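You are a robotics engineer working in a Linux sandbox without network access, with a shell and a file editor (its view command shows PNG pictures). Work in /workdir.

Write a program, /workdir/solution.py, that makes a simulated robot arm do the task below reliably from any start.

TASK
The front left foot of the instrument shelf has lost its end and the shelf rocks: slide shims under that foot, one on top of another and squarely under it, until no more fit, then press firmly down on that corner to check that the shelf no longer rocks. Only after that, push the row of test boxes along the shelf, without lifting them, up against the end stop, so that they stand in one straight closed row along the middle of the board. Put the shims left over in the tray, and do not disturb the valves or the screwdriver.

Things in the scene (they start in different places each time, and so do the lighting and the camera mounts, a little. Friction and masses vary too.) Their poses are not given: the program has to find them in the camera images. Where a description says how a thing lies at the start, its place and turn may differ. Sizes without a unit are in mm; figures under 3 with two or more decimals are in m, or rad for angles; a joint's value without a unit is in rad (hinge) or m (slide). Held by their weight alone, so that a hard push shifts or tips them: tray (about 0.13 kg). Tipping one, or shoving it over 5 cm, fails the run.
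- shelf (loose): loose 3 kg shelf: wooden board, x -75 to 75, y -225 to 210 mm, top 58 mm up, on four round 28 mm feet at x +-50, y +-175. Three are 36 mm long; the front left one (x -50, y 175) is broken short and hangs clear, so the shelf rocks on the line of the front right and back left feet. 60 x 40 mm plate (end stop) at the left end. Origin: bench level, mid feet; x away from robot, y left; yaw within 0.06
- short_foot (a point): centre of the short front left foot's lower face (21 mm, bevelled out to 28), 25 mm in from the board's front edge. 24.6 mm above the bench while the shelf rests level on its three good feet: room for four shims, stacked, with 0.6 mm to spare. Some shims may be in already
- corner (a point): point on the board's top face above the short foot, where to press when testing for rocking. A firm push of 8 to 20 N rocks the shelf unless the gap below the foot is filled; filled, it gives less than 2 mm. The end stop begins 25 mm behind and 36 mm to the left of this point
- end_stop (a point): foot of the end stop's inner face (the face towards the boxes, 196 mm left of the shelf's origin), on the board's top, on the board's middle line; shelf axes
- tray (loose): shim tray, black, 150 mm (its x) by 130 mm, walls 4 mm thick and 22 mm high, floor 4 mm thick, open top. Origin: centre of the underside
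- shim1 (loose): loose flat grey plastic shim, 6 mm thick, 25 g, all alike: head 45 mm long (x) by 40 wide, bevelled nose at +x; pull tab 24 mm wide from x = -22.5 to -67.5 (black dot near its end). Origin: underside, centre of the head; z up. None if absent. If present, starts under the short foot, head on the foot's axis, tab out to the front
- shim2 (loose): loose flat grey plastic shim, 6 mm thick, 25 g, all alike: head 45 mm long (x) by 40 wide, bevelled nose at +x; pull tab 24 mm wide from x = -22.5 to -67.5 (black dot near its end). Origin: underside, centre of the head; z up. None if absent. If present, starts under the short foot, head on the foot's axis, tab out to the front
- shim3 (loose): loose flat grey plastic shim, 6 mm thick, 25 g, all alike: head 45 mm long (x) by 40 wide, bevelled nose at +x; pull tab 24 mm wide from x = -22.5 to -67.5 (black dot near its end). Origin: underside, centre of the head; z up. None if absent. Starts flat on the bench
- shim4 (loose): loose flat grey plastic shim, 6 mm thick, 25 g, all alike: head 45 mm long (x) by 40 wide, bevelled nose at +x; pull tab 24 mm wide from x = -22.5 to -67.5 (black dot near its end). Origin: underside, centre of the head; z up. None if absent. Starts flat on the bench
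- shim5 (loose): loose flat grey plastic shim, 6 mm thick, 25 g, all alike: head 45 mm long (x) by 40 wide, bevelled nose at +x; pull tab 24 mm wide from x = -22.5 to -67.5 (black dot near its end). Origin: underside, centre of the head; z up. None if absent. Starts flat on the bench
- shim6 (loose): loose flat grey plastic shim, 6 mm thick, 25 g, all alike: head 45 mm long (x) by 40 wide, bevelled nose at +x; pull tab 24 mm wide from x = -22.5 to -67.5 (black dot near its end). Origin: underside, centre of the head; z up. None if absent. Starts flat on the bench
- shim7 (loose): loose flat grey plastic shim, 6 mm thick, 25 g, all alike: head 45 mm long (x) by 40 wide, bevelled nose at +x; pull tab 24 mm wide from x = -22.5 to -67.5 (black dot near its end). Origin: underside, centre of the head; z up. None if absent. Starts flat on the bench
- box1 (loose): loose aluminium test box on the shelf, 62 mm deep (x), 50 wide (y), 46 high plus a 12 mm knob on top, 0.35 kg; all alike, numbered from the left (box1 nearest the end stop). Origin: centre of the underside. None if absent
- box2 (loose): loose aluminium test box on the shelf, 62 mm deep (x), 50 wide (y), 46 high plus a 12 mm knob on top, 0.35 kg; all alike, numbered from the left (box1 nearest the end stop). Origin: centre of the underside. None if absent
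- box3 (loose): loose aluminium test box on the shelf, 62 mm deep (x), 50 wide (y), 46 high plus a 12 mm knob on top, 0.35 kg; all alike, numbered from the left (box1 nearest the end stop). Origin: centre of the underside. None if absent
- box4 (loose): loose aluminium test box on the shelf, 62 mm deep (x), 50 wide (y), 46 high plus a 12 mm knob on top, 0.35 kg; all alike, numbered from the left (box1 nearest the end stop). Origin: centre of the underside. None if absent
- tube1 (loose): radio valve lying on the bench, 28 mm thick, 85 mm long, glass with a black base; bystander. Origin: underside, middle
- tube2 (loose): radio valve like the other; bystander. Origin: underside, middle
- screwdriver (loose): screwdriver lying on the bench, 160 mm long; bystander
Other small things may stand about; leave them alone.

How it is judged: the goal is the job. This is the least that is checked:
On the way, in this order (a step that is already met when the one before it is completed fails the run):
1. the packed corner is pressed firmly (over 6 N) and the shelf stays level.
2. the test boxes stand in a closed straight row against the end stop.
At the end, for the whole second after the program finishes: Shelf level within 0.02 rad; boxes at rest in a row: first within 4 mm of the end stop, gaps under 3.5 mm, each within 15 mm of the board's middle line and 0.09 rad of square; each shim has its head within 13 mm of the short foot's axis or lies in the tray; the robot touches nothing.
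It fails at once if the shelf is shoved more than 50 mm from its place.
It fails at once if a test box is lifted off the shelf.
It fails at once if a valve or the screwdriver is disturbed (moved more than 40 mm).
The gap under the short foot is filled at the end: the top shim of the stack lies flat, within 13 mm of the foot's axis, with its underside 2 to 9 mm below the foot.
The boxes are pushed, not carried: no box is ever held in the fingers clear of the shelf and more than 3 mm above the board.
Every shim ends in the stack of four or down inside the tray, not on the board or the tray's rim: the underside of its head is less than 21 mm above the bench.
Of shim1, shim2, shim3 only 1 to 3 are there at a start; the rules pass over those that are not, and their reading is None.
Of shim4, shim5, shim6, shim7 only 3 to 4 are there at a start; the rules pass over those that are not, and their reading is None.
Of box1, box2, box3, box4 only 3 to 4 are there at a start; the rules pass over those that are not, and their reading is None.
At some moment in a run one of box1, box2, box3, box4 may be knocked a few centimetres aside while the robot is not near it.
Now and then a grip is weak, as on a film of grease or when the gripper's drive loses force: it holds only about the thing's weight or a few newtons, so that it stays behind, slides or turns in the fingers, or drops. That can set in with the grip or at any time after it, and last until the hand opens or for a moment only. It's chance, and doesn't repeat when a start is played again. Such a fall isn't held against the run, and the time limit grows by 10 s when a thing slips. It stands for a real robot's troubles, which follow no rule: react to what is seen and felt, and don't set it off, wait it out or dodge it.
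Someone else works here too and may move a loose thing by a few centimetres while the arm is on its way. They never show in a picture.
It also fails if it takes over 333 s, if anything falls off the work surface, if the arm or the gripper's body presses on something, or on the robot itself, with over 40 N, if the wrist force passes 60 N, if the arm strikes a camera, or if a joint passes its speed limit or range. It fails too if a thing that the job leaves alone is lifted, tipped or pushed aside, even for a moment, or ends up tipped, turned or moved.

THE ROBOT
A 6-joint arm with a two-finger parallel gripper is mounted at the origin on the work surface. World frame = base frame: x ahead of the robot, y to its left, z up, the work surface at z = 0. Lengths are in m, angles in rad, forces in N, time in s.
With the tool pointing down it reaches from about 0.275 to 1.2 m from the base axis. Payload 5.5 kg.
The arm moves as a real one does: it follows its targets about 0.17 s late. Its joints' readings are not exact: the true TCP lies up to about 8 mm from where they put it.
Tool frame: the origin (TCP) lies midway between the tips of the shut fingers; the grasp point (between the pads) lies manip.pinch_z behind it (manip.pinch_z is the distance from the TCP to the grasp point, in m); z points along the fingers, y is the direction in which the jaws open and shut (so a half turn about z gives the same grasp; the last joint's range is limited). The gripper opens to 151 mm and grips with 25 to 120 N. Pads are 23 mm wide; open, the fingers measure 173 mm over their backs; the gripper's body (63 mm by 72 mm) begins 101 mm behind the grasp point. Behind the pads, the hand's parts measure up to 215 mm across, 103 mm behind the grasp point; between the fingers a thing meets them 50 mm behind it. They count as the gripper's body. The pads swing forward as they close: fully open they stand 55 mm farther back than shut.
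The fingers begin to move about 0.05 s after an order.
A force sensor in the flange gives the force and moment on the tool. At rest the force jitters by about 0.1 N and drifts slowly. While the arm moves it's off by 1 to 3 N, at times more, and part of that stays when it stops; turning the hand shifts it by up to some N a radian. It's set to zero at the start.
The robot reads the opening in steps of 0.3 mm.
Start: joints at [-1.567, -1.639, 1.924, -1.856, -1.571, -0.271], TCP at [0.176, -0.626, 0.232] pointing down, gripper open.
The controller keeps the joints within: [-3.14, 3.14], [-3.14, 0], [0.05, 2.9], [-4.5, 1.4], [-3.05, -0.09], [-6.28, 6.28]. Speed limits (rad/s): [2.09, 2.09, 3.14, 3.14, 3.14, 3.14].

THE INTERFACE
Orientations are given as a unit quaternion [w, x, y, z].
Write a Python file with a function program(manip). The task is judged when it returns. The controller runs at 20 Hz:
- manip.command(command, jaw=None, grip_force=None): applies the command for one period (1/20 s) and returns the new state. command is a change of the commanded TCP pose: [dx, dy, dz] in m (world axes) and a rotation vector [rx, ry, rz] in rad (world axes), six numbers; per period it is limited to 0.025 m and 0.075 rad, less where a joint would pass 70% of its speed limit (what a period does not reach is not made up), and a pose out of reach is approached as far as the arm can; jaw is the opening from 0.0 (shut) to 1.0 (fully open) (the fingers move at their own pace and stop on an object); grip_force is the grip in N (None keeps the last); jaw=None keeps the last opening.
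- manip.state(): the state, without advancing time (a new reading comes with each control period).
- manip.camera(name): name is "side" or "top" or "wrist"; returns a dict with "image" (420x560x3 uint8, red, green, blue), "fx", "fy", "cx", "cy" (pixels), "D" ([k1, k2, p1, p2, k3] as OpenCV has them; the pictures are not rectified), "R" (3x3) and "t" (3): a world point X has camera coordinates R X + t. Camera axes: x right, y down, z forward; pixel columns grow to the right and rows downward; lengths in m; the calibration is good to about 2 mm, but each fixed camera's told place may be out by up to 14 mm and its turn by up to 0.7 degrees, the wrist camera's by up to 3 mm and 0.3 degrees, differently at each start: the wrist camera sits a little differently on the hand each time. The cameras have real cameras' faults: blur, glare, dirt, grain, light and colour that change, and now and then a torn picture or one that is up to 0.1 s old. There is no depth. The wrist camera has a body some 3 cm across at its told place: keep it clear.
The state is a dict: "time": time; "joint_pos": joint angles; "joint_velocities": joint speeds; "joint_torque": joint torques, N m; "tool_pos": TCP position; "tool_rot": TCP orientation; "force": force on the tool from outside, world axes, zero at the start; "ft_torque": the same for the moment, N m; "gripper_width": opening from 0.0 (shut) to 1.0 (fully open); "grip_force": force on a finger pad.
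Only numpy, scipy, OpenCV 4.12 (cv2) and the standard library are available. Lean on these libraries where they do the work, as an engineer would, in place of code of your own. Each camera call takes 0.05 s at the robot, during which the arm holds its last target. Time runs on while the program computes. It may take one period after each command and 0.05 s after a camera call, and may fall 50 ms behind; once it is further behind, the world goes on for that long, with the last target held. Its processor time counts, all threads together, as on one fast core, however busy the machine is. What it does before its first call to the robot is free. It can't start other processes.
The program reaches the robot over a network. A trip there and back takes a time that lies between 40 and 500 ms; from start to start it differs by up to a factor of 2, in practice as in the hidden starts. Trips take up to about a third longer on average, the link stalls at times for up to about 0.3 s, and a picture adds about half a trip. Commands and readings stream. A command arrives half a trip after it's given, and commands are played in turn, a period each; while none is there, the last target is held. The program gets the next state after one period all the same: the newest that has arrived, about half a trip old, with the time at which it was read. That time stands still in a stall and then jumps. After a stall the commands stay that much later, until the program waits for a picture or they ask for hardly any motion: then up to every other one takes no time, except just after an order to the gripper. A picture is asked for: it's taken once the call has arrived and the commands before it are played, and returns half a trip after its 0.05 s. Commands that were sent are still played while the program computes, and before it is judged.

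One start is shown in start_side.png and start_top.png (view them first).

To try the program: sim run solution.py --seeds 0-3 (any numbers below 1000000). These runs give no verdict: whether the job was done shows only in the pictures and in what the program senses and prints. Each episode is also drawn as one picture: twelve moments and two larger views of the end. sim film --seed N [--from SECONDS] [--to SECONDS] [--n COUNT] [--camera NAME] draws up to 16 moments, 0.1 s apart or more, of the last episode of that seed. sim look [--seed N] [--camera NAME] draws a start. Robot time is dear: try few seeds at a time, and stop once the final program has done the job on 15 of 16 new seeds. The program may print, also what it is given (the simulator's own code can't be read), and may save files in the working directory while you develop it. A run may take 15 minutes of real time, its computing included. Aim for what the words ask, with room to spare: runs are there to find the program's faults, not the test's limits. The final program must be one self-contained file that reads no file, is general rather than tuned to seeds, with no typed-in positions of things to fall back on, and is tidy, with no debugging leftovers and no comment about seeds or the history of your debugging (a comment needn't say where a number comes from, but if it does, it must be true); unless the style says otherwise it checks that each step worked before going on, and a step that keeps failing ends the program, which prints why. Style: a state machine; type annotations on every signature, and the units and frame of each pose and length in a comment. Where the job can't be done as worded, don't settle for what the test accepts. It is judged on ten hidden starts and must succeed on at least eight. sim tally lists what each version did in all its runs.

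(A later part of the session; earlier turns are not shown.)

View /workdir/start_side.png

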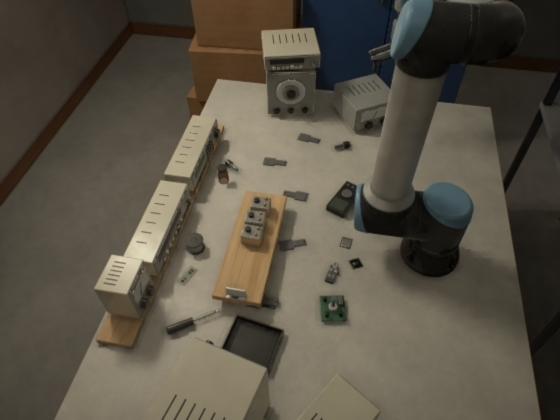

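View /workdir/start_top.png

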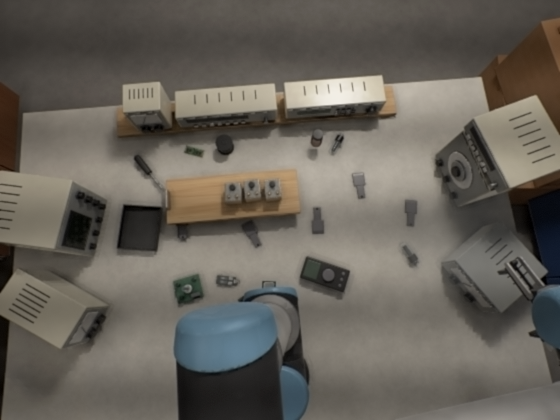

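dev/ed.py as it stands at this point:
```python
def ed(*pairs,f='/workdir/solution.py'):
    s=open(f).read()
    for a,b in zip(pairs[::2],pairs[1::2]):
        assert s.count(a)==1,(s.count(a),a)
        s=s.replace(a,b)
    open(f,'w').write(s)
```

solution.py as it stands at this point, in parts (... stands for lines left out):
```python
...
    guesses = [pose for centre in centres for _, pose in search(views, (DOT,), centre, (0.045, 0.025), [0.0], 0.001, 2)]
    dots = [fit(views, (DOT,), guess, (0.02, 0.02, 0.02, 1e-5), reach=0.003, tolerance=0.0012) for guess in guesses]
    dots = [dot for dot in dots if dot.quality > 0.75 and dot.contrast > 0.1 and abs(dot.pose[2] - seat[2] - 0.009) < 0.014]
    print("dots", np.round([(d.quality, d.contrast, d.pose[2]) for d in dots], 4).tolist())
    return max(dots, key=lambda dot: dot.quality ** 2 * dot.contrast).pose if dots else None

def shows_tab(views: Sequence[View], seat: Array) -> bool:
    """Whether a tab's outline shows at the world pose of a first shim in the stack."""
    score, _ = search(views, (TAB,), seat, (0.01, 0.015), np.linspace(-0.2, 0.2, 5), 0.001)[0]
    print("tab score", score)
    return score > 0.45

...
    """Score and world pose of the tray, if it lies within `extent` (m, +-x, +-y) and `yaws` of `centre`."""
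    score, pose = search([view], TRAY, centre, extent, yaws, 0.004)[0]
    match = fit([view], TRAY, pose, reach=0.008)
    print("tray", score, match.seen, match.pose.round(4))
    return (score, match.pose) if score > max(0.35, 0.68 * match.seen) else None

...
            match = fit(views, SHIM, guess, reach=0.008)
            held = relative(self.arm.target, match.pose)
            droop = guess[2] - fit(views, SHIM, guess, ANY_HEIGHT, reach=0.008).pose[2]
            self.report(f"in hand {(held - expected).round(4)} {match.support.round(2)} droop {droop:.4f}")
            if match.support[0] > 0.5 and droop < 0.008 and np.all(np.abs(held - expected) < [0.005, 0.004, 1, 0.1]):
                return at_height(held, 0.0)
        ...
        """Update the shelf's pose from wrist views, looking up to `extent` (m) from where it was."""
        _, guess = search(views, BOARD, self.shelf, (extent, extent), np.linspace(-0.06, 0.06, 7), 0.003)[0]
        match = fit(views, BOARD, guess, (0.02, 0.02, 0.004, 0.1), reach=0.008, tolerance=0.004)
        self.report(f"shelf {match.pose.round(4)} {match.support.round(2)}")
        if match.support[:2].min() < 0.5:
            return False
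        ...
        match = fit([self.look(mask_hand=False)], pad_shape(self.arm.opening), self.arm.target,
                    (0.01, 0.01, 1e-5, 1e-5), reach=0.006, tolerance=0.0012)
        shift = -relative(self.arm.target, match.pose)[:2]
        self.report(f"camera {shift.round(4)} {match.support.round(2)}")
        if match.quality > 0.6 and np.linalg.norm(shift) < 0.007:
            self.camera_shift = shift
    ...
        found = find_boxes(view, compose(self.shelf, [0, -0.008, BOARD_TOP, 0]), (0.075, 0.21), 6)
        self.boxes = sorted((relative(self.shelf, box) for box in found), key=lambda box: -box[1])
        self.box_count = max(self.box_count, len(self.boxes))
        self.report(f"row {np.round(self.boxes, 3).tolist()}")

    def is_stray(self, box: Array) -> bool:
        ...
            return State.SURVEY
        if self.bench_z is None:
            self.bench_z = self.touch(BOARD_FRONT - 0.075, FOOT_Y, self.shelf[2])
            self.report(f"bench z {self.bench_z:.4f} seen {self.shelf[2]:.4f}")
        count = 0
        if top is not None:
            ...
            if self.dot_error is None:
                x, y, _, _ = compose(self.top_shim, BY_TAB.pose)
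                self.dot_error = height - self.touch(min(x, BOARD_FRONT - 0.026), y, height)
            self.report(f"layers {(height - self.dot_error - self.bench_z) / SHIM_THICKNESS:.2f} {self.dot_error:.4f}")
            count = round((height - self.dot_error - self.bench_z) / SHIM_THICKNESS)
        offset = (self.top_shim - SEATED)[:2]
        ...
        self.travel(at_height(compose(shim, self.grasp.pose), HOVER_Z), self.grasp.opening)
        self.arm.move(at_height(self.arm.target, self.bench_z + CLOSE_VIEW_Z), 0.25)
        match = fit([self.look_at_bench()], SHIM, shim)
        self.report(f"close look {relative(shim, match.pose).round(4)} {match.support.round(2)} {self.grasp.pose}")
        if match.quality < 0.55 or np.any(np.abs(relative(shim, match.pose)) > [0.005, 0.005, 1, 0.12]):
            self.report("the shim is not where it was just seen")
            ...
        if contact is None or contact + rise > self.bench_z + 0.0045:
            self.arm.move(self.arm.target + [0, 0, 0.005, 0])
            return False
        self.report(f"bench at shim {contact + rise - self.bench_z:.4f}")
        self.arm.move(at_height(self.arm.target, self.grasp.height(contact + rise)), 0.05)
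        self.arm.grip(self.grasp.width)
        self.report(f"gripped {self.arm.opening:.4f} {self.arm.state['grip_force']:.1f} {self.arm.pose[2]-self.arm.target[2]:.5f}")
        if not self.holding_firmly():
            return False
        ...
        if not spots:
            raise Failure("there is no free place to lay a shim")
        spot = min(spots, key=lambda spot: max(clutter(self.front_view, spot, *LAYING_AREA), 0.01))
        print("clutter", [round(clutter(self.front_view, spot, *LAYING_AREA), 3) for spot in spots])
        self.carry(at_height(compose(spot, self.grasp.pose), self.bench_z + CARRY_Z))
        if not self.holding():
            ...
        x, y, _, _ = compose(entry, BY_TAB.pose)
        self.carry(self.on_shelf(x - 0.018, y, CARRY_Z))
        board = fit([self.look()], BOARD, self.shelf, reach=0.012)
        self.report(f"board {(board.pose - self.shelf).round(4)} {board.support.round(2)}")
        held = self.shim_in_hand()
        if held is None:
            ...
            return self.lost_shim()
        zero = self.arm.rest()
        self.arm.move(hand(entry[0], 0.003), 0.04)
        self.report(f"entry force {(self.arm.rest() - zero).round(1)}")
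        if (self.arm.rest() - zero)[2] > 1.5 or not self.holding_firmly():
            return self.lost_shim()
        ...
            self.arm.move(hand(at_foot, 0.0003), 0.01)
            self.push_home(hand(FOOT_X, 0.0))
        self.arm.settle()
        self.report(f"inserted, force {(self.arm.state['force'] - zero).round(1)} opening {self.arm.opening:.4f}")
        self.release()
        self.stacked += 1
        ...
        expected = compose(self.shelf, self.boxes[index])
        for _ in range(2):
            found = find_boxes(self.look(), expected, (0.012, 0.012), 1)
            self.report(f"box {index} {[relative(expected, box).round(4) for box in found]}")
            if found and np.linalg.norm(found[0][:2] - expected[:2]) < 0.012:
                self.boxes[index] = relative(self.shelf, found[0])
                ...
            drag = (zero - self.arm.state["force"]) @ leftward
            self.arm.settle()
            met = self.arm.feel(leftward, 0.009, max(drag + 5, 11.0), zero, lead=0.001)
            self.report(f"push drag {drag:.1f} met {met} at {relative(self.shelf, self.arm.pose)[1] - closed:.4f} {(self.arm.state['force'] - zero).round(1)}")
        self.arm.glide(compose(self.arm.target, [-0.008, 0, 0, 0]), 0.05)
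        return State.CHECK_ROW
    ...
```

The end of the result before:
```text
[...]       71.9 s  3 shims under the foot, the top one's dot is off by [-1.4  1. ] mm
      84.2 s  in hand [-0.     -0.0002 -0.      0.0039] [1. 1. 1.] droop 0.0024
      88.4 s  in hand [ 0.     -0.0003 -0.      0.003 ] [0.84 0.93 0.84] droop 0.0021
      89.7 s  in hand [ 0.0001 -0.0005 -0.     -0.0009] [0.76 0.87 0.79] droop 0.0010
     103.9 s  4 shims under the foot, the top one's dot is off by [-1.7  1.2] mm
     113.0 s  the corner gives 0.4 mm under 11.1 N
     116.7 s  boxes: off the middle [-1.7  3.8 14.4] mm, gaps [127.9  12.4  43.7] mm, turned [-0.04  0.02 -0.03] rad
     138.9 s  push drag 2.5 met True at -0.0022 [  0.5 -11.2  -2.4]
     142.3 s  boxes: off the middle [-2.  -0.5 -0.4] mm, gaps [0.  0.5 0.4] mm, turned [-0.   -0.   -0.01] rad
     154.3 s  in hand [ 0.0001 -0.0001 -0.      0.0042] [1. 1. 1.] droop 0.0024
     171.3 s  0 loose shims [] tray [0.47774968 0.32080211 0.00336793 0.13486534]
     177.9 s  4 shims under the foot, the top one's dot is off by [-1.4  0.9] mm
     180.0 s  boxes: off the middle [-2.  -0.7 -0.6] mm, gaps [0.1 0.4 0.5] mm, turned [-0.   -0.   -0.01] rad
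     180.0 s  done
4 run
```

```bash
cd /workdir; ls pics | tail -30 | grep film; grep -E "entry force|inserted" d/all.log | tail -26; f=$(ls -t pics/film_*_3.png | head -1); python3 -c "
import cv2,numpy as np,glob,os
o=[]
for s in (3,8,13,5):
    f=max(glob.glob(f'pics/film_*_{s}.png'),key=os.path.getmtime);o.append(cv2.imread(f)[675:])
cv2.imwrite('d/m.png',np.vstack(o))"
```

View /workdir/d/m.png

```text
film_20_3.png
film_20_5.png
film_20_8.png
film_2_0.png
film_3_0.png
film_4_0.png
film_5_0.png
film_8_1.png
film_8_2.png
film_8_3.png
      73.7 s  inserted, force [-0.  -0.1 -0.1] opening 0.0226
      99.4 s  entry force [0.2 0.1 0.2]
     107.6 s  inserted, force [ 0.3  0.3 -0.2] opening 0.0211
      38.8 s  entry force [1.2 0.4 6. ]
      67.2 s  entry force [-0.   0.2  0.1]
      70.6 s  inserted, force [-0.3  0.5 -0.1] opening 0.0211
      91.5 s  entry force [-0.1 -0.1 -0.1]
      94.9 s  inserted, force [-0.6 -0.2 -0.1] opening 0.0211
     116.9 s  entry force [-0.1 -0.2 -0.2]
     125.0 s  inserted, force [-0.3  0.1 -0.2] opening 0.0211
      41.0 s  entry force [ 0.3 -0.1 -0.2]
      44.4 s  inserted, force [ 0.2  0.1 -0.3] opening 0.0211
      66.9 s  entry force [ 0.2 -0.2 -0.2]
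      70.3 s  inserted, force [ 0.  -0.3 -0.8] opening 0.0211
      93.7 s  entry force [-0.1  0.1  0.2]
     101.8 s  inserted, force [-0.5 -0.  -0. ] opening 0.0211
      38.0 s  entry force [-0.6 -0.  -0.2]
      41.4 s  inserted, force [-0.5 -0.3 -0.1] opening 0.0211
      62.4 s  entry force [ 0.1 -0.2  0.2]
      70.4 s  inserted, force [-0.1 -0.1 -0.1] opening 0.0211
      38.2 s  entry force [ 0. -0. -0.]
      41.6 s  inserted, force [-0.1 -0.1 -0.2] opening 0.0211
      64.3 s  entry force [ 0.  -0.1  0.1]
      67.7 s  inserted, force [-0.3 -0.1  0.2] opening 0.0211
      91.4 s  entry force [-0.1  0.  -0.1]
      99.7 s  inserted, force [ 0.2  0.2 -0.5] opening 0.0211
```

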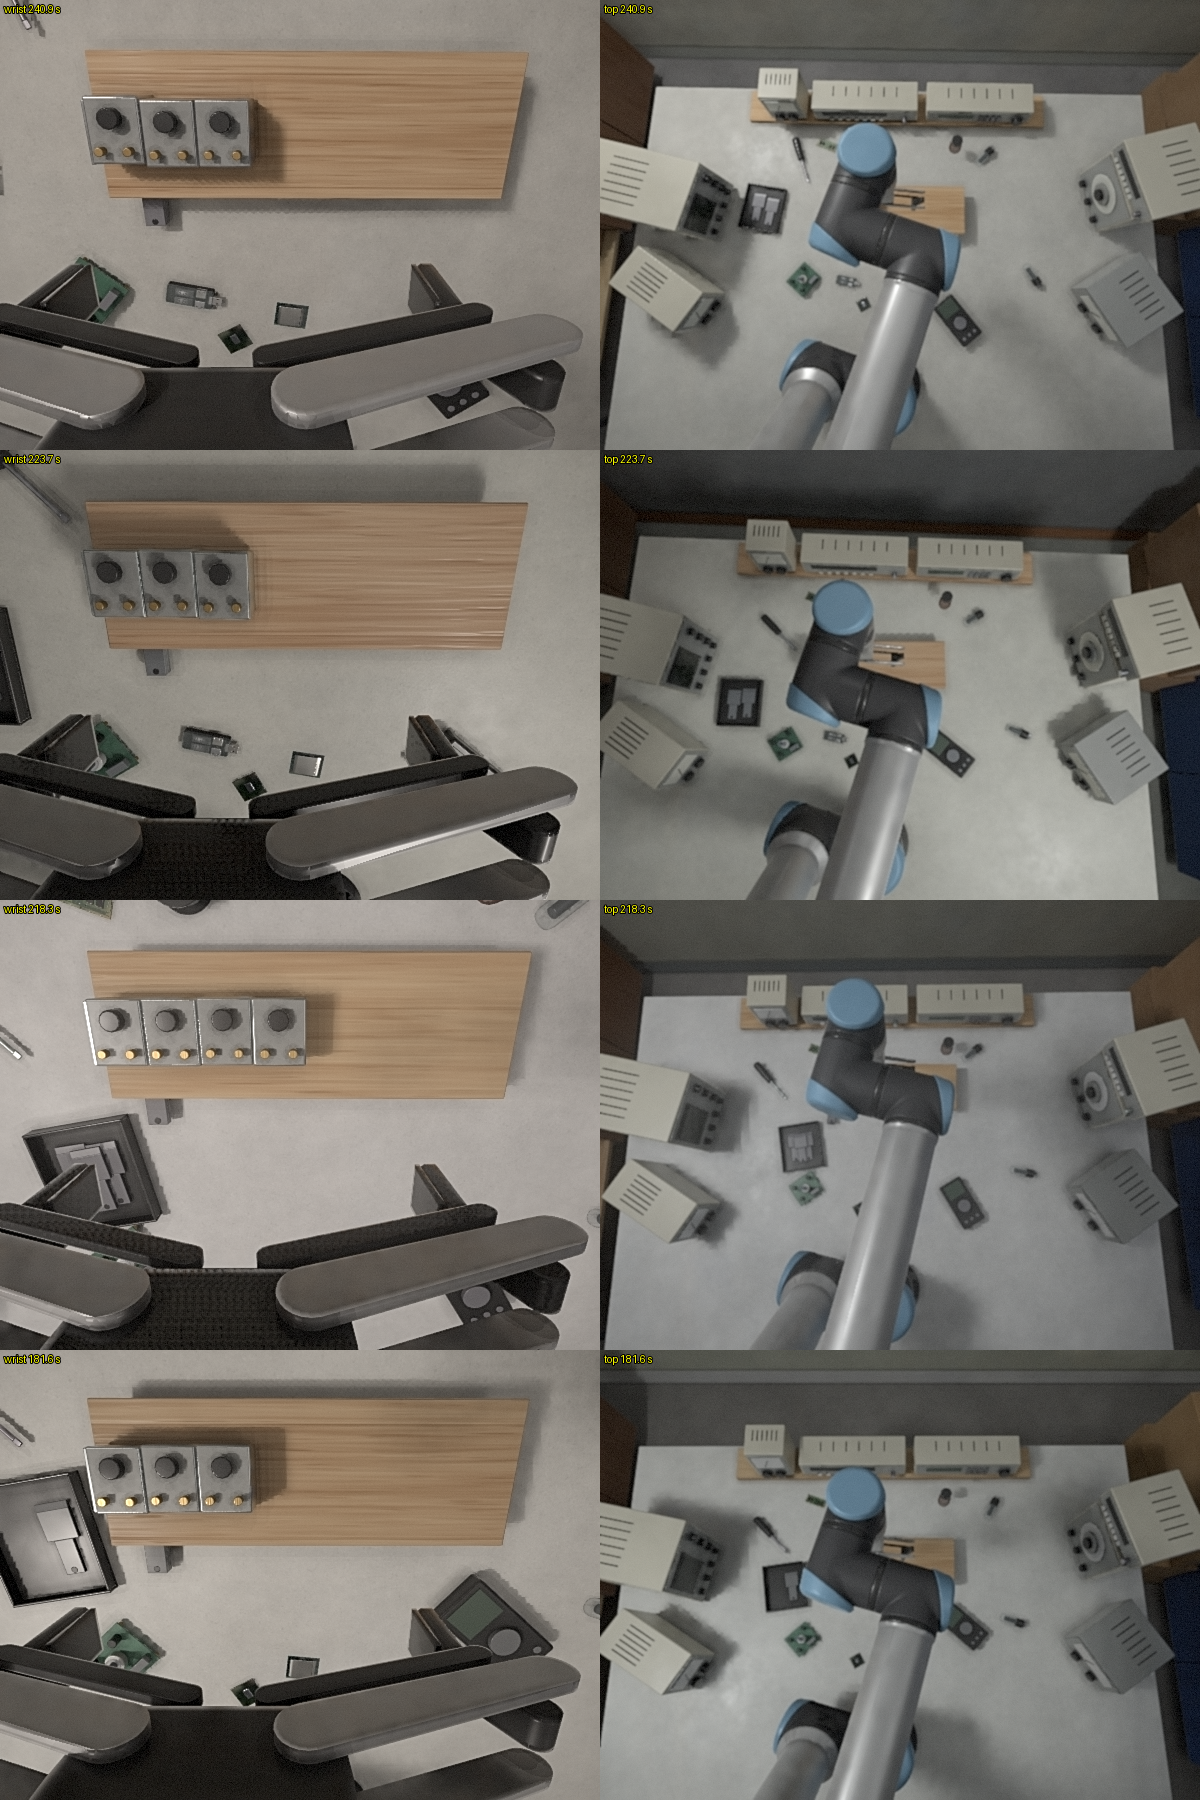

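```bash
cd /workdir/dev; python3 - <<'E'
from ed import ed
import re
s=open('/workdir/solution.py').read()
drop=['print("dots"','print("tab score"','print("tray"','print("clutter"','self.report(f"in hand','self.report(f"shelf {','self.report(f"camera {','self.report(f"row {','self.report(f"bench z','self.report(f"layers','self.report(f"close look','self.report(f"bench at shim','self.report(f"gripped','self.report(f"board {','self.report(f"entry force','self.report(f"inserted','self.report(f"box {index}','self.report(f"push drag']
open('/workdir/solution.py','w').write(''.join(l for l in s.splitlines(True) if not any(d in l for d in drop)))
E
sed -n '405,$p' ../solution.py | head -330
```

```bash
cd /workdir; sed -n '735,$p' solution.py
```

```text
    for score, pose in search([view], BOX, centre, extent, np.linspace(-0.9, 0.9, 15), 0.0015, limit):
        if score > 0.3 and all(np.linalg.norm(pose[:2] - box[:2]) > BOX_WIDTH - 0.006 for box in boxes):
            match = fit([view], BOX, pose, reach=0.004)
            if match.support[1:].mean() > 0.55:
                boxes.append(match.pose)
    return boxes


def find_tray(view: View, centre: Array, extent: Numbers, yaws: Numbers) -> tuple[float, Array] | None:
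    """Score and world pose of the tray, if it lies within `extent` (m, +-x, +-y) and `yaws` of `centre`."""
    score, pose = search([view], TRAY, centre, extent, yaws, 0.004)[0]
    match = fit([view], TRAY, pose, reach=0.008)
    return (score, match.pose) if score > max(0.35, 0.68 * match.seen) else None


# ---------------------------------------------------------------------------- arm

class Arm:
    """Straight moves, force-guarded moves and the jaws, over a link that lags."""

    def __init__(self, manip: Any) -> None:
        self.manip = manip
        self.state = manip.state()
        self.target = np.zeros(4)  # commanded TCP pose, world; its yaw is not wrapped
        self.target = self.pose

    @property
    def pose(self) -> Array:
        """The TCP's last reported world pose."""
        axis = Rotation.from_quat(self.state["tool_rot"], scalar_first=True).apply([1, 0, 0])
        yaw = self.target[3] + wrap(np.arctan2(axis[1], axis[0]) - self.target[3])
        return np.array([*self.state["tool_pos"], yaw])

    @property
    def opening(self) -> float:
        """Jaw opening, m."""
        return self.state["gripper_width"] * MAX_OPENING

    def step(self, change: Numbers = (0.0, 0.0, 0.0, 0.0), **jaws: float) -> None:
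        """One control period, changing the target by a world-axes pose difference."""
        self.state = self.manip.command([*change[:3], 0.0, 0.0, change[3]], **jaws)
        self.target = self.target + change

    def rest(self, periods: int = 4) -> Array:
        """Hold still; returns the mean force (N, world axes)."""
        forces = []
        for _ in range(periods):
            self.step()
            forces.append(self.state["force"])
        return np.mean(forces, axis=0)

    def settle(self) -> bool:
        """Wait until the arm is at its target; False if it has stopped short of it."""
        deadline = self.state["time"] + 1.5
        while self.state["time"] < deadline:
            if np.all(np.abs(self.pose - self.target) < [0.0006, 0.0006, 0.0003, 0.004]):
                return True
            self.step()
        return False

    def glide(self, goal: Array, speed: float = TRAVEL_SPEED, stop: Callable[[], bool] = lambda: False) -> bool:
        """Send a straight move to a world pose at `speed` (m/s); False if `stop` cut it short."""
        change = goal - self.target
        change[3] = wrap(change[3])
        if abs(self.target[3] + change[3]) > 1.35 * np.pi:
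            change[3] -= np.copysign(2 * np.pi, change[3])
        periods = max(np.linalg.norm(change[:3]) / speed, abs(change[3]) / TURN_SPEED) / PERIOD
        if periods < 0.001:
            return True
        ramp = int(np.clip(np.sqrt(6 * periods), 2, 6))
        ticks = np.arange(1, int(np.ceil(periods)) + ramp)
        shares = np.minimum(np.minimum(ticks, ticks[::-1]), ramp)
        for share in shares / shares.sum():
            self.step(change * share)
            if stop():
                return False
        return True

    def move(self, goal: Array, speed: float = TRAVEL_SPEED) -> None:
        """Move to a world pose through free space and come to rest there."""
        for _ in range(2):
            self.glide(goal, speed)
            if self.settle():
                return
            self.target = self.pose
        raise Failure(f"the arm does not reach {goal.round(3)}")

    def slide(self, goal: Array, speed: float, limit: float) -> bool:
        """Move from rest to a world pose; False if the force changed by `limit` (N) on the way."""
        zero = self.rest(3)
        return self.glide(goal, speed, lambda: np.linalg.norm(self.state["force"] - zero) > limit)

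    def feel(self, direction: Numbers, distance: float, force: float, zero: Array, lead: float = 0.0006) -> bool:
        """Creep up to `distance` (m) along a world unit vector; True once it resists with `force` (N) over `zero`.

        The target stays within `lead` (m) of the reported pose, which bounds the force however late the link is.
        """
        end = self.target[:3] @ direction + distance
        deadline = self.state["time"] + 4 + distance / lead
        while self.state["time"] < deadline:
            if (zero - self.state["force"]) @ direction > force:
                return True
            reported, commanded = self.pose[:3] @ direction, self.target[:3] @ direction
            if reported > end - 0.0001:
                break
            advance = np.clip(min(reported + lead, end) - commanded, 0, lead / 4)
            self.step([*advance * np.array(direction), 0.0])
        return False

    def touch_down(self, distance: float) -> float | None:
        """Creep down up to `distance` (m); the TCP's world z (m) at contact, or None."""
        return self.pose[2] if self.feel((0, 0, -1), distance, 3.0, self.rest()) else None

    def order_jaws(self, opening: float, lift: float = 0.0) -> None:
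        """Start the jaws towards an opening (m), raising the target by `lift` (m)."""
        self.step((0.0, 0.0, lift, 0.0), jaw=opening / MAX_OPENING, grip_force=GRIP_FORCE)

    def set_jaws(self, opening: float) -> None:
        """Drive the jaws to an opening (m) and wait until they are there or have stalled."""
        self.order_jaws(opening)
        deadline = self.state["time"] + 1.5
        while self.state["time"] < deadline and abs(self.opening - opening) > 0.0006:
            self.step()

    def grip(self, width: float) -> None:
        """Close gently on a thing of that width (m), rising as far as the flexing fingers swing down."""
        self.order_jaws(min(self.opening, width + 0.005))
        self.rest(2)
        openings = np.linspace(width + 0.002, width - SQUEEZE, 7)
        for opening in openings:
            self.order_jaws(opening, (tip_rise(width) - tip_rise(width - SQUEEZE) + 0.0001) / len(openings))
        self.rest(9)


# ---------------------------------------------------------------------------- the job

@dataclass(frozen=True)
class Grasp:
    pose: tuple[float, float, float, float]  # the hand in the shim frame, height aside
    width: float  # m, of the shim between the pads
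    opening: float  # m, on approach
    outline: tuple[float, float]  # m, hand x and y size of what comes lower than the board's top

    def clearance(self, shim: Array) -> float:
        """Room (m) between hand and board for a shim at a shelf-frame pose."""
        rim = walls(rectangle(*self.outline), 0, 0, Cue.DARK, 0.005).points
        return board_distance(place(compose(shim, self.pose), rim))

    def height(self, underside: float) -> float:
        """TCP z (m) for closing on a shim whose underside is at that z (m)."""
        return underside + TIP_GAP - tip_rise(self.width)


BY_TAB = Grasp((-0.054, 0.0, 0.0, 0.0), TAB_WIDTH, 0.039, (0.040, 0.107))
# Grasps for moving a shim into the open when the board leaves no room at its tab.
SHIFT_GRASPS = (
    *(Grasp((0.0, 0.0, 0.0, yaw), HEAD_WIDTH, 0.055, (0.040, 0.123)) for yaw in (0.0, np.pi)),
    *(Grasp((SHIM_MIDDLE_X, y, 0.0, yaw), NOSE_X - TAB_END_X, 0.103, (0.026, 0.129))
      for y in (-0.006, 0.0, 0.006) for yaw in (-np.pi / 2, np.pi / 2)))
MIN_CLEARANCE = 0.005  # m
SEATED = np.array([FOOT_X, FOOT_Y, 0.0, 0.0])  # a shim in the stack, shelf frame
LAYING_AREA = ((-0.090, -0.040), (0.045, 0.040))  # m, shim frame: corners of what shim and fingers take up
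TRAY_SLOTS = (-0.023, 0.023, 0.0)  # m, tray y of a spare shim


class State(Enum):
    SURVEY = auto()
    CHECK_STACK = auto()
    FETCH = auto()
    SET_ASIDE = auto()
    INSERT = auto()
    RESEAT = auto()
    PRESS = auto()
    CHECK_ROW = auto()
    STRAIGHTEN = auto()
    PUSH_ROW = auto()
    STOW = auto()
    DONE = auto()


MAX_VISITS = {State.SURVEY: 8, State.CHECK_STACK: 16, State.FETCH: 18, State.SET_ASIDE: 7, State.INSERT: 8,
              State.RESEAT: 5, State.PRESS: 3, State.CHECK_ROW: 12, State.STRAIGHTEN: 5, State.PUSH_ROW: 5,
              State.STOW: 7}


class Job:
    """The state machine. Each state's method does one step, checks it and returns the next state."""

    def __init__(self, manip: Any) -> None:
        self.manip = manip
        self.arm = Arm(manip)
        self.shelf = self.find_shelf()  # world pose; z is the bench as the wrist camera places it
        self.tray: Array | None = None  # world pose
        self.shims: list[Array] = []  # world poses of the loose shims
        self.front_view: View | None = None  # the latest picture of the bench in front of the shelf
        self.mirages: list[Array] = []  # world poses where a close look showed no shim
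        self.boxes: list[Array] = []  # shelf-frame poses, from the left
        self.camera_shift: Array | None = None  # m, hand frame: correction to the wrist camera's place
        self.bench_z: float | None = None  # m, world z of the TCP when shut fingers touch the bench at the foot
        self.dot_error: float | None = None  # m, the stack's height as seen less as touched
        self.visits: Counter[State] = Counter()
        self.box_count = 0  # the most boxes seen on the shelf
        self.stacked = 0
        self.top_shim = SEATED  # shelf-frame pose
        self.grasp = BY_TAB
        self.resume = State.FETCH  # what follows SET_ASIDE
        self.stowed: list[float] = []  # m, tray y of the shims laid in the tray
        self.tested = False
        self.swept = False  # the last survey came after the last handling of a shim or the corner

    def run(self) -> None:
        steps = {State.SURVEY: self.survey, State.CHECK_STACK: self.check_stack, State.FETCH: self.fetch,
                 State.SET_ASIDE: self.set_aside, State.INSERT: self.insert, State.RESEAT: self.reseat,
                 State.PRESS: self.press, State.CHECK_ROW: self.check_row, State.STRAIGHTEN: self.straighten,
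                 State.PUSH_ROW: self.push_row, State.STOW: self.stow}
        state = State.SURVEY
        while state is not State.DONE:
            self.visits[state] += 1
            if self.visits[state] > MAX_VISITS[state]:
                raise Failure(f"{state.name} was tried {MAX_VISITS[state]} times without finishing the job")
            state = steps[state]()
        if len(self.boxes) < self.box_count:
            raise Failure("a box has left the shelf and may not be lifted back; the rest of the job is done")
        self.report("done")

    # Helpers

    def report(self, message: str) -> None:
        print(f"{self.arm.state['time']:6.1f} s  {message}")

    def on_shelf(self, x: float, y: float, z: float, yaw: float = 0.0) -> Array:
        """World TCP pose for a shelf-frame pose, with z taken from the touched bench once that is known."""
        origin = self.shelf if self.bench_z is None else at_height(self.shelf, self.bench_z)
        return compose(origin, [x, y, z, yaw])

    def look(self, mask_hand: bool = True) -> View:
        """A wrist picture; the arm must be at rest."""
        shift = np.zeros(2) if self.camera_shift is None else turn(self.arm.target[3]) @ self.camera_shift
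        view = View(self.manip.camera("wrist"), [*shift, 0.0])
        self.arm.step()
        return view.without(self.arm.target, hand_blocks(self.arm.opening)) if mask_hand else view

    def look_at_bench(self) -> View:
        return self.look().without(self.shelf, [BOARD_BLOCK])

    def rise(self) -> None:
        """Lift the hand straight up until it clears the boxes."""
        self.arm.glide(at_height(self.arm.target, max(self.arm.target[2], HOVER_Z)), 0.25)

    def travel(self, goal: Array, opening: float) -> None:
        """Take the empty hand to a world pose above the boxes, setting the jaws (m) on the way."""
        self.rise()
        self.arm.order_jaws(opening)
        self.arm.move(goal)
        self.arm.set_jaws(opening)

    def carry(self, goal: Array) -> None:
        """Take a held shim to a world TCP pose, keeping low and in front of the shelf."""
        for end in (self.arm.target, goal):
            x, y, _, yaw = relative(self.shelf, end)
            self.arm.glide(self.on_shelf(min(x, LANE_X), y, CARRY_Z, yaw))
        self.arm.move(goal)

    def holding(self) -> bool:
        return -0.0025 < self.arm.opening + FINGER_FLEX * self.arm.state["grip_force"] - self.grasp.width < 0.0045

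    def holding_firmly(self) -> bool:
        return self.holding() and self.arm.state["grip_force"] > GRIP_FORCE / 3

    def release(self) -> None:
        self.arm.set_jaws(self.grasp.opening)

    def shim_in_hand(self) -> Array | None:
        """Hand-frame pose of the shim held by its tab; None if it is gone, hangs down or has slid far."""
        expected = at_height(invert(BY_TAB.pose), -BY_TAB.height(0.0))
        for _ in range(2):
            if not self.holding_firmly():
                break
            views, guess = [self.look()], compose(self.arm.target, expected)
            match = fit(views, SHIM, guess, reach=0.008)
            held = relative(self.arm.target, match.pose)
            droop = guess[2] - fit(views, SHIM, guess, ANY_HEIGHT, reach=0.008).pose[2]
            if match.support[0] > 0.5 and droop < 0.008 and np.all(np.abs(held - expected) < [0.005, 0.004, 1, 0.1]):
                return at_height(held, 0.0)
        return None

    def find_shelf(self) -> Array:
        """Rough world pose of the shelf, looked for all over the bench in the top camera's picture."""
        for _ in range(3):
            view = View(self.manip.camera("top"))
            _, guess = search([view], BOARD, np.array([0.6, 0, 0, 0]), (0.35, 0.6), np.linspace(-0.12, 0.12, 7), 0.005)[0]
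            match = fit([view], BOARD, guess, reach=0.012, tolerance=0.006)
            if match.quality > 0.6:
                return match.pose
        raise Failure("the top camera does not show the shelf")

    def refit_shelf(self, views: Sequence[View], extent: float) -> bool:
        """Update the shelf's pose from wrist views, looking up to `extent` (m) from where it was."""
        _, guess = search(views, BOARD, self.shelf, (extent, extent), np.linspace(-0.06, 0.06, 7), 0.003)[0]
        match = fit(views, BOARD, guess, (0.02, 0.02, 0.004, 0.1), reach=0.008, tolerance=0.004)
        if match.support[:2].min() < 0.5:
            return False
        self.shelf = match.pose
        return True

    def calibrate_camera(self) -> None:
        """Find the wrist camera's offset from where it sees the fingertips."""
        match = fit([self.look(mask_hand=False)], pad_shape(self.arm.opening), self.arm.target,
                    (0.01, 0.01, 1e-5, 1e-5), reach=0.006, tolerance=0.0012)
        shift = -relative(self.arm.target, match.pose)[:2]
        if match.quality > 0.6 and np.linalg.norm(shift) < 0.007:
            self.camera_shift = shift

    def blocks_stack(self, shim: Array) -> bool:
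        """Whether a loose shim (world pose) lies where the hand works at the foot."""
        points = place(relative(self.shelf, shim), SHIM_POINTS)
        return bool(np.any((np.abs(points[:, 1] - FOOT_Y) < 0.034) & (points[:, 0] > -0.175)))

    def room_among_shims(self, frame: Array, low: Numbers, high: Numbers) -> float:
        """Room (m) between the loose shims and a rectangle (corners in m, in the world pose `frame`)."""
        return min((distance_to(place(relative(frame, shim), SHIM_POINTS), low, high) for shim in self.shims), default=1.0)

    def choose_grasp(self, shim: Array) -> Grasp:
        """The tab if there is room at it, else the roomiest other grasp, for a shim's world pose."""
        local = relative(self.shelf, shim)
        if BY_TAB.clearance(local) >= MIN_CLEARANCE:
            return BY_TAB

        def merit(grasp: Grasp) -> float:
            camera = compose(compose(local, grasp.pose), [CAMERA_X, CAMERA_Y, 0, 0])
```

```text
            return min(grasp.clearance(local), 0.012) + 0.01 * board_distance(camera[None]) - 0.1 * abs(grasp.pose[1])
        return max(SHIFT_GRASPS, key=merit)

    def read_row(self, view: View) -> None:
        """Update the boxes' poses from a view of the whole board."""
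        found = find_boxes(view, compose(self.shelf, [0, -0.008, BOARD_TOP, 0]), (0.075, 0.21), 6)
        self.boxes = sorted((relative(self.shelf, box) for box in found), key=lambda box: -box[1])
        self.box_count = max(self.box_count, len(self.boxes))

    def is_stray(self, box: Array) -> bool:
        """Whether a box (shelf-frame pose) needs nudging.

        Until the corner is tested, only one knocked so far forward that it may tip the shelf does.
        """
        return abs(box[0]) > 0.003 or abs(box[3]) > 0.04 if self.tested else box[0] < -0.03

    def next_step(self) -> State:
        """What is left to do once the hand is empty."""
        if not self.tested:
            return State.FETCH if self.stacked < FULL_STACK else State.PRESS
        if not self.visits[State.CHECK_ROW]:
            return State.CHECK_ROW
        if self.shims:
            return State.SURVEY if self.tray is None else State.FETCH
        if not self.swept and self.arm.state["time"] > TIME_LIMIT - 22:
            self.report("no time is left for a last look over the bench")
            self.swept = True
        return State.CHECK_ROW if self.swept else State.SURVEY

    # States

    def survey(self) -> State:
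        """Look over the bench for the shelf, the tray and the loose shims."""
        stations = [self.on_shelf(-0.075, y, SURVEY_Z) for y in (-0.42, -0.07, 0.28)]
        if relative(self.shelf, self.arm.target)[1] > -0.07:
            stations.reverse()
        if self.bench_z is None:
            self.arm.glide(at_height(self.arm.target, SURVEY_Z))
        views = []
        for station in stations:
            self.travel(station, MAX_OPENING)
            views.append(self.look())
        if not self.refit_shelf(views, 0.05):
            self.report("the shelf's edges are not clear")
            return State.SURVEY
        self.read_row(views[1])
        views = [view.without(self.shelf, [BOARD_BLOCK]) for view in views]
        centres = [at_height(compose(station, [-0.04, CAMERA_Y, 0, 0]), self.shelf[2]) for station in stations]
        trays = [find_tray(view, centre, (0.2, 0.3), ALL_ROUND[12:36]) for view, centre in zip(views, centres)]
        if any(trays):
            _, self.tray = max(filter(None, trays), key=lambda found: found[0])
        found = [match for view, centre in zip(views, centres) for match in find_shims(view, centre, (0.22, 0.34), 9)]
        self.shims = []
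        for match in sorted(found, key=lambda match: -match.quality * match.seen):
            in_stack = np.linalg.norm(relative(self.shelf, match.pose)[:2] - SEATED[:2]) < 0.02
            in_tray = self.tray is not None and np.all(np.abs(relative(self.tray, match.pose)[:2]) < 0.06)
            known = any(np.linalg.norm(match.pose[:2] - shim[:2]) < 0.025 for shim in self.shims)
            mirage = sum(np.linalg.norm(match.pose[:2] - spot[:2]) < 0.01 for spot in self.mirages) >= 2
            if not (in_stack or in_tray or known or mirage):
                self.shims.append(match.pose)
        self.report(f"{len(self.shims)} loose shims {np.round(self.shims, 3).tolist()} tray {self.tray}")
        self.swept = True
        if not self.tested and any(map(self.is_stray, self.boxes)):
            return State.STRAIGHTEN
        if self.bench_z is not None and any(map(self.blocks_stack, self.shims)):
            return State.FETCH
        return State.CHECK_STACK

    def check_stack(self) -> State:
        """Count the shims under the foot from the height of the top one's dot, seen from two sides."""
        for baseline in (0.14, 0.20):
            views, before = self.look_at_foot(baseline), self.shelf
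            if not self.refit_shelf(views, 0.015) or (abs(self.shelf[0] - before[0]) > 0.004 and not self.swept):
                self.report("the shelf is not where it was")
                return State.SURVEY
            views = [view.without(self.shelf, [BOARD_BLOCK]) for view in views]
            self.front_view = min(views, key=lambda view: view.centre[1])
            seat = compose(self.shelf, SEATED)
            top = find_top_shim(views, seat)
            if top is not None or (self.stacked <= 1 and not shows_tab(views, seat)):
                break
        else:
            self.report("the top shim of the stack is not clear to see")
            return State.SURVEY
        if self.bench_z is None:
            self.bench_z = self.touch(BOARD_FRONT - 0.075, FOOT_Y, self.shelf[2])
        count = 0
        if top is not None:
            self.top_shim = relative(self.shelf, top)
            height = top[2] + SHIM_THICKNESS
            if self.dot_error is None:
                x, y, _, _ = compose(self.top_shim, BY_TAB.pose)
                self.dot_error = height - self.touch(min(x, BOARD_FRONT - 0.026), y, height)
            count = round((height - self.dot_error - self.bench_z) / SHIM_THICKNESS)
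        offset = (self.top_shim - SEATED)[:2]
        self.report(f"{count} shims under the foot, the top one's dot is off by {np.round(1000 * offset, 1)} mm")
        if 0 < count < self.stacked and np.linalg.norm(offset) > 0.02:
            self.report("a shim has fallen off the stack")
            self.shims.append(at_height(top, self.shelf[2]))
            return State.FETCH
        expected, self.stacked = self.stacked, count
        if count < expected - 1:
            raise Failure("the lower shims have been pushed out of reach under the shelf")
        if count < expected and not self.swept:
            return State.SURVEY
        if count > 0 and np.linalg.norm(offset) > (0.006 if self.visits[State.INSERT] else 0.013):
            return State.RESEAT
        return self.next_step()

    def look_at_foot(self, baseline: float) -> list[View]:
        """Two views of the stack's tabs, `baseline` (m) apart along the shelf."""
        views = []
        ys = FOOT_Y - CAMERA_Y + np.array([-0.5, 0.5]) * baseline
        for y in sorted(ys, key=lambda y: abs(y - relative(self.shelf, self.arm.target)[1])):
            self.travel(self.on_shelf(BOARD_FRONT - 0.01 - CAMERA_X, y, HOVER_Z), BY_TAB.opening)
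            if self.camera_shift is None and not views:
                self.calibrate_camera()
            views.append(self.look())
        return views

    def touch(self, x: float, y: float, seen_z: float) -> float:
        """World z (m) at which shut fingers meet a surface seen at a shelf-frame x, y and a world z (m)."""
        spot = at_height(self.on_shelf(x, y, 0.0), seen_z + 0.0055)
        self.arm.glide(at_height(self.arm.target, max(self.arm.target[2], CLOSE_VIEW_Z)))
        self.arm.order_jaws(0.0)
        self.arm.glide(at_height(spot, self.arm.target[2]))
        self.arm.move(spot, 0.2)
        contact = self.arm.touch_down(0.013)
        if contact is None:
            raise Failure("a surface is not at the height at which it was seen")
        return contact

    def fetch(self) -> State:
        """Pick up a loose shim, looking again on the way in case it has been moved."""
        if not self.shims:
            self.report("a shim is needed but none is known")
            return State.SURVEY
        foot = compose(self.shelf, SEATED)
        self.shims.sort(key=lambda shim: (not self.blocks_stack(shim), self.choose_grasp(shim) is not BY_TAB,
                                          np.linalg.norm(shim[:2] - foot[:2]) + 0.15 * abs(wrap(shim[3]))))
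        shim = self.shims.pop(0)
        self.swept = False
        self.grasp = self.choose_grasp(shim)
        shim = self.locate(shim)
        if shim is None:
            return self.next_step()
        self.grasp = self.choose_grasp(shim)
        if self.grasp.clearance(relative(self.shelf, shim)) < 0.001:
            raise Failure("a shim lies too close to the shelf for the fingers")
        self.travel(at_height(compose(shim, self.grasp.pose), HOVER_Z), self.grasp.opening)
        self.arm.move(at_height(self.arm.target, self.bench_z + CLOSE_VIEW_Z), 0.25)
        match = fit([self.look_at_bench()], SHIM, shim)
        if match.quality < 0.55 or np.any(np.abs(relative(shim, match.pose)) > [0.005, 0.005, 1, 0.12]):
            self.report("the shim is not where it was just seen")
            self.shims.append(shim)
            return State.FETCH
        shim = match.pose
        if not self.pick(shim):
            self.report("the grasp missed or is weak")
            self.release()
            self.shims.append(shim)
            return State.FETCH
        if self.blocks_stack(shim):
            return self.back_out("clearing a shim away from the foot", State.CHECK_STACK)
        if self.grasp is not BY_TAB:
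            return self.back_out("moving a shim into the open", State.FETCH)
        if self.shim_in_hand() is None:
            self.report("the shim did not come up properly")
            self.put_down(shim)
            return State.FETCH
        return State.STOW if self.tested else State.INSERT

    def locate(self, shim: Array) -> Array | None:
        """From above, the world pose of the shim last seen at a world pose, or None if it is not about there."""
        hand = at_height(compose(shim, self.grasp.pose), HOVER_Z)
        for offset, extent in (([-0.02, 0, 0, 0], 0.07), ([-0.07, 0.04, 0.06, 0], 0.12)):  # m, hand frame; m
            self.travel(compose(hand, offset), self.grasp.opening)
            found = [match.pose for match in find_shims(self.look_at_bench(), shim, (extent, extent), 5)
                     if all(np.linalg.norm(match.pose[:2] - other[:2]) > 0.015 for other in self.shims)]
            if found:
                return min(found, key=lambda pose: np.linalg.norm(pose[:2] - shim[:2]))
        self.report("there is no shim where one was seen")
        self.mirages.append(shim)
        return None

    def pick(self, shim: Array) -> bool:
        """Feel for the bench beside a shim (world pose), grip the shim and lift it."""
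        rise = tip_rise(self.grasp.opening)
        hand = compose(shim, self.grasp.pose)
        reach = np.array([PAD_HALF_WIDTH, self.grasp.opening / 2 + PAD_THICKNESS])
        crowded = self.room_among_shims(hand, -reach, reach) < 0.006 or self.blocks_stack(shim)
        self.arm.move(at_height(hand, self.bench_z + 0.003 + crowded * SHIM_THICKNESS - rise), 0.1)
        contact = self.arm.touch_down(0.014)
        if contact is None or contact + rise > self.bench_z + 0.0045:
            self.arm.move(self.arm.target + [0, 0, 0.005, 0])
            return False
        self.arm.move(at_height(self.arm.target, self.grasp.height(contact + rise)), 0.05)
        self.arm.grip(self.grasp.width)
        if not self.holding_firmly():
            return False
        points = place(relative(self.shelf, shim), SHIM_POINTS)
        forward, right = BOARD_FRONT - 0.03 - points[:, 0].max(), BOARD_RIGHT - 0.006 - points[:, 1].max()
        if max(forward, right) < 0:  # come out from under the board, or a box overhanging it, before rising
            way_out = turn(self.shelf[3]) @ ([forward, 0] if forward + 0.024 > right else [0, right])
            self.arm.glide(self.arm.target + [0, 0, 0.04 if board_distance(points) > 0.005 else 0.008, 0], 0.15)
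            self.arm.glide(self.arm.target + [*way_out, 0, 0], 0.1)
        self.arm.move(at_height(self.arm.target, self.bench_z + CARRY_Z), 0.15)
        return True

    def put_down(self, spot: Array) -> None:
        """Lay the shim in the fingers straight down, at a world pose, giving way if it hangs down."""
        self.arm.slide(at_height(self.arm.target, self.grasp.height(self.bench_z + 0.005)), 0.04, 4.0)
        self.release()
        self.shims.append(spot)

    def set_aside(self) -> State:
        """Lay the held shim where there is room to take it by its tab."""
        spots = [compose(self.shelf, [-0.145, y + SHIM_MIDDLE_X, 0, -np.pi / 2]) for y in np.linspace(0.06, -0.12, 7)]
        spots = [spot for spot in spots if self.room_among_shims(spot, *LAYING_AREA) > 0.003]
        if not spots:
            raise Failure("there is no free place to lay a shim")
        spot = min(spots, key=lambda spot: max(clutter(self.front_view, spot, *LAYING_AREA), 0.01))
        self.carry(at_height(compose(spot, self.grasp.pose), self.bench_z + CARRY_Z))
        if not self.holding():
            return self.lost_shim()
        self.put_down(spot)
        return self.resume

    def back_out(self, reason: str, resume: State) -> State:
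        """Break off what was being done with the held shim; once it is laid down, go on at `resume`."""
        self.report(reason)
        self.arm.glide(at_height(self.arm.target, self.bench_z + CARRY_Z), 0.15)
        self.resume = resume
        return State.SET_ASIDE

    def lost_shim(self) -> State:
        """Recover from a shim that has dropped from the fingers or turned in them."""
        if self.holding():
            return self.back_out("the shim has slipped in the fingers", State.FETCH if self.tested else State.CHECK_STACK)
        self.report("the shim has dropped")
        self.release()
        return State.SURVEY

    def insert(self) -> State:
        """Slide the held shim onto the stack."""
        entry = SEATED + [BOARD_FRONT - 0.006 - NOSE_X - FOOT_X, 0, 0, 0]  # shelf frame: nose just clear of the board
        x, y, _, _ = compose(entry, BY_TAB.pose)
        self.carry(self.on_shelf(x - 0.018, y, CARRY_Z))
        board = fit([self.look()], BOARD, self.shelf, reach=0.012)
        held = self.shim_in_hand()
        if held is None:
            return self.lost_shim()
        if board.support[0] < 0.5 or np.linalg.norm(compose(board.pose, SEATED)[:2] - compose(self.shelf, SEATED)[:2]) > 0.005:
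            return self.back_out("the shelf has tipped or moved", State.SURVEY)
        layer = self.stacked * SHIM_THICKNESS

        def hand(shim_x: float, lift: float) -> Array:
            """World TCP pose that holds the shim at a shelf x (m), `lift` (m) above the stack."""
            x, y, _, yaw = compose([shim_x, FOOT_Y, 0, 0], invert(held))
            return self.on_shelf(x, y, BY_TAB.height(layer + lift), yaw)

        # A drooping nose would drag the stack away, so look again low down and feel for any contact.
        self.arm.move(hand(entry[0] - 0.004, 0.025), 0.12)
        if self.shim_in_hand() is None:
            return self.lost_shim()
        zero = self.arm.rest()
        self.arm.move(hand(entry[0], 0.003), 0.04)
        if (self.arm.rest() - zero)[2] > 1.5 or not self.holding_firmly():
            return self.lost_shim()
        if self.stacked < FULL_STACK - 1:
            if self.arm.slide(hand(FOOT_X, 0.003), 0.025, 3.0):
                self.arm.glide(hand(FOOT_X, 0.0013), 0.01)
        else:
            # The last gap is too tight for any tilt: let the shim lie flat on the stack and grip it as it lies.
            at_foot = FOOT_X - FOOT_RADIUS - NOSE_X
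            self.arm.move(hand(at_foot, 0.0025), 0.03)
            self.arm.set_jaws(TAB_WIDTH + 0.003)
            self.arm.move(hand(at_foot, 0.0003), 0.01)
            self.push_home(hand(FOOT_X, 0.0))
        self.arm.settle()
        self.release()
        self.stacked += 1
        return State.CHECK_STACK

    def push_home(self, goal: Array) -> None:
        """Grip the tab of the shim lying on top of the stack and slide it, just clear, to a world TCP pose."""
        self.arm.grip(TAB_WIDTH)
        self.arm.move(at_height(self.arm.target, self.arm.pose[2] + SLIDE_GAP), 0.01)
        if not self.arm.slide(at_height(goal, self.arm.target[2]), 0.009, 8.0):
            self.report("the shim meets resistance")
        self.arm.settle()

    def reseat(self) -> State:
        """Take the top shim of the stack by its tab and bring it squarely under the foot."""
        self.grasp = BY_TAB
        underside = (self.stacked - 1) * SHIM_THICKNESS
        x, y, _, yaw = compose(self.top_shim, BY_TAB.pose)
        x = min(x, BOARD_FRONT - BY_TAB.outline[0] / 2 - MIN_CLEARANCE)
        held = relative([x, y, 0, yaw], at_height(self.top_shim, 0.0))
        self.travel(self.on_shelf(x, y, HOVER_Z, yaw), BY_TAB.opening)
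        self.arm.move(self.on_shelf(x, y, underside + SHIM_THICKNESS, yaw), 0.2)
        z = BY_TAB.height(underside) + 0.0005
        if self.arm.touch_down(self.arm.target[2] - self.bench_z - z) is None:
            self.push_home(self.on_shelf(*compose(SEATED, invert(held))))
            self.release()
        return State.CHECK_STACK

    def press(self) -> State:
        """Press on the corner and measure how far it gives below the level board's top."""
        level = self.on_shelf(CORNER_X, CORNER_Y, BOARD_TOP, np.pi / 2)
        self.swept = False
        self.travel(at_height(level, HOVER_Z), 0.0)
        self.arm.move(level + [0, 0, 0.002, 0], 0.15)
        zero = self.arm.rest()
        force = 0.0
        if self.arm.feel((0, 0, -1), 0.005, 9.0, zero, lead=0.0003):
            for _ in range(5):
                self.arm.rest(6)
                force = (self.arm.rest(6) - zero)[2]
                if 10 < force < 17:
                    break
                self.arm.step([0, 0, np.clip((force - 13) / 50e3, -0.0002, 0.0002), 0])
            force = (self.arm.rest(10) - zero)[2]
        give = level[2] - self.arm.pose[2]
        self.report(f"the corner gives {1000 * give:.1f} mm under {force:.1f} N")
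        self.arm.glide(level + [0, 0, 0.004, 0], 0.01)
        self.tested = force > 8 and give < 0.002
        return self.next_step() if self.tested else State.CHECK_STACK

    def check_row(self) -> State:
        """Measure the boxes from above and decide what the row still needs."""
        for x, y in ((0.04, 0.0), (0.06, 0.03), (0.03, -0.03)):  # m, the camera over the shelf
            self.travel(self.on_shelf(x - CAMERA_X, y - CAMERA_Y, ROW_VIEW_Z), MAX_OPENING)
            view = self.look()
            self.boxes = []
            if self.refit_shelf([view], 0.03):
                self.read_row(view)
            if len(self.boxes) >= max(3, self.box_count):
                break
        if not self.boxes:
            self.report("the boxes are not to be seen")
            return State.SURVEY
        xs, ys, _, yaws = np.transpose(self.boxes)
        gaps = -np.diff([STOP_Y + BOX_WIDTH / 2, *ys]) - BOX_WIDTH
        self.report(f"boxes: off the middle {np.round(1000 * xs, 1)} mm, gaps {np.round(1000 * gaps, 1)} mm, "
                    f"turned {yaws.round(2)} rad")
        if np.abs(xs).max() > 0.006 or np.abs(yaws).max() > 0.055:
            return State.STRAIGHTEN
        if gaps.max() > 0.002:
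            return State.PUSH_ROW
        return State.DONE if self.swept and not self.shims else self.next_step()

    def look_at_box(self, index: int) -> bool:
        """Update a box's pose from close above; False if it is no longer where it was seen."""
        expected = compose(self.shelf, self.boxes[index])
        for _ in range(2):
            found = find_boxes(self.look(), expected, (0.012, 0.012), 1)
            if found and np.linalg.norm(found[0][:2] - expected[:2]) < 0.012:
                self.boxes[index] = relative(self.shelf, found[0])
                return True
        return False

    def straddle(self, index: int, opening: float) -> Array | None:
        """A hand pose in a box's frame at which fingers that far apart (m) miss the other boxes."""
        ys = opening / 2 + np.linspace(0, PAD_THICKNESS + 0.008, 4)
        fingers = block(np.linspace(-PAD_HALF_WIDTH, PAD_HALF_WIDTH, 4), [*ys, *-ys], [0.0])
        half = np.array([BOX_DEPTH, BOX_WIDTH]) / 2
        for y in (0.0, 0.007, -0.007, 0.014, -0.014):
            hand = np.array([0.0, y, 0.0, np.pi / 2])
            if all(distance_to(place(relative(other, compose(self.boxes[index], hand)), fingers), -half, half) > 0.004
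                   for other in self.boxes[:index] + self.boxes[index + 1:]):
                return hand
        return None

    def straighten(self) -> State:
        """Nudge each stray box square onto the middle line, between jaws that stay just clear of gripping it."""
        wide, snug = BOX_DEPTH + 0.022, BOX_DEPTH + 0.0008  # m
        z = BOARD_TOP + 0.012 - tip_rise(snug)
        for index, (x, y, _, yaw) in enumerate(self.boxes):
            if not self.is_stray(self.boxes[index]):
                continue
            self.travel(self.on_shelf(x, y - 0.01, HOVER_Z, yaw + np.pi / 2), wide)
            if not self.look_at_box(index):
                return State.CHECK_ROW if self.tested else State.SURVEY
            x, y, _, _ = self.boxes[index]
            straddle = self.straddle(index, wide)
            if straddle is None:
                continue
            self.arm.glide(self.on_shelf(*at_height(compose(self.boxes[index], straddle), HOVER_Z - 0.01)))
            self.arm.move(self.on_shelf(*at_height(compose(self.boxes[index], straddle), z)), 0.12)
            self.arm.set_jaws(snug)
            y = min(y, (self.boxes[index - 1][1] if index else STOP_Y + BOX_WIDTH / 2) - BOX_WIDTH - 0.001)
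            self.arm.slide(self.on_shelf(*compose([-np.sign(x) * 0.0004, y, z, 0], straddle)), 0.025, 14.0)
            self.arm.settle()
            self.arm.set_jaws(wide)
            self.boxes[index] = np.array([0.0, y, BOARD_TOP, 0.0])
        return State.PUSH_ROW if self.tested else State.SURVEY

    def push_row(self) -> State:
        """Push the last box with the sides of both pads until the row is felt to meet the end stop."""
        behind = BOX_WIDTH / 2 + PAD_HALF_WIDTH  # m, from the last box's centre to the pushing TCP
        z, yaw = BOARD_TOP + 0.010, np.pi / 2
        self.travel(self.on_shelf(0, self.boxes[-1][1] - behind - 0.01, HOVER_Z, yaw), 0.028)
        if not self.look_at_box(-1):
            return State.CHECK_ROW
        start = self.boxes[-1][1] - behind - 0.01
        closed = STOP_Y - (len(self.boxes) - 0.5) * BOX_WIDTH - behind
        self.arm.glide(self.on_shelf(0, start, HOVER_Z - 0.01, yaw))
        self.arm.move(self.on_shelf(0, start, z, yaw), 0.12)
        zero = self.arm.rest()
        leftward = np.array([*turn(self.shelf[3])[:, 1], 0.0])
        if self.arm.glide(self.on_shelf(0, closed - 0.005, z, yaw), 0.04,
                          lambda: (zero - self.arm.state["force"]) @ leftward > 18):
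            drag = (zero - self.arm.state["force"]) @ leftward
            self.arm.settle()
            met = self.arm.feel(leftward, 0.009, max(drag + 5, 11.0), zero, lead=0.001)
        self.arm.glide(compose(self.arm.target, [-0.008, 0, 0, 0]), 0.05)
        return State.CHECK_ROW

    def stow(self) -> State:
        """Lay the held shim in the tray, looking again at the tray just before."""
        for back in (0.025, 0.0):  # m, tray x
            self.carry(at_height(compose(self.tray, [BY_TAB.pose[0] - SHIM_MIDDLE_X - back, 0, 0, 0]), self.bench_z + CARRY_Z))
            if not self.holding():
                return self.lost_shim()
            view = self.look_at_bench().without(compose(self.arm.target, invert(BY_TAB.pose)), [SHIM_BLOCK])
            found = find_tray(view, self.tray, (0.06, 0.06), np.linspace(-0.4, 0.4, 9))
            if found is not None:
                break
        else:
            return self.back_out("the tray is not where it was", State.SURVEY)
        _, self.tray = found
        slots = {y: compose(self.tray, [-SHIM_MIDDLE_X, y, 0, 0]) for y in TRAY_SLOTS}  # world poses
        y = min(slots, key=lambda y: (BY_TAB.clearance(relative(self.shelf, slots[y])) < 0, self.stowed.count(y)))
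        layer = sum(abs(y - other) < HEAD_WIDTH for other in self.stowed)
        hand = compose(slots[y], BY_TAB.pose)
        self.arm.glide(at_height(hand, self.bench_z + TRAY_WALL + 0.02), 0.15)
        self.arm.move(at_height(hand, self.bench_z + TRAY_WALL + 0.001), 0.08)
        if self.arm.touch_down(0.004) is not None:
            return self.back_out("the hand or the shim has met the tray", State.SURVEY)
        if not self.holding():
            return self.lost_shim()
        underside = self.bench_z + TRAY_FLOOR + layer * SHIM_THICKNESS + 0.003
        self.arm.slide(at_height(hand, BY_TAB.height(underside)), 0.02, 4.0)
        self.arm.set_jaws(TAB_WIDTH + 0.007)
        self.stowed.append(y)
        return self.next_step()


def program(manip: Any) -> None:
    try:
        Job(manip).run()
    except Failure as failure:
        print(f"Stopped: {failure}")
```

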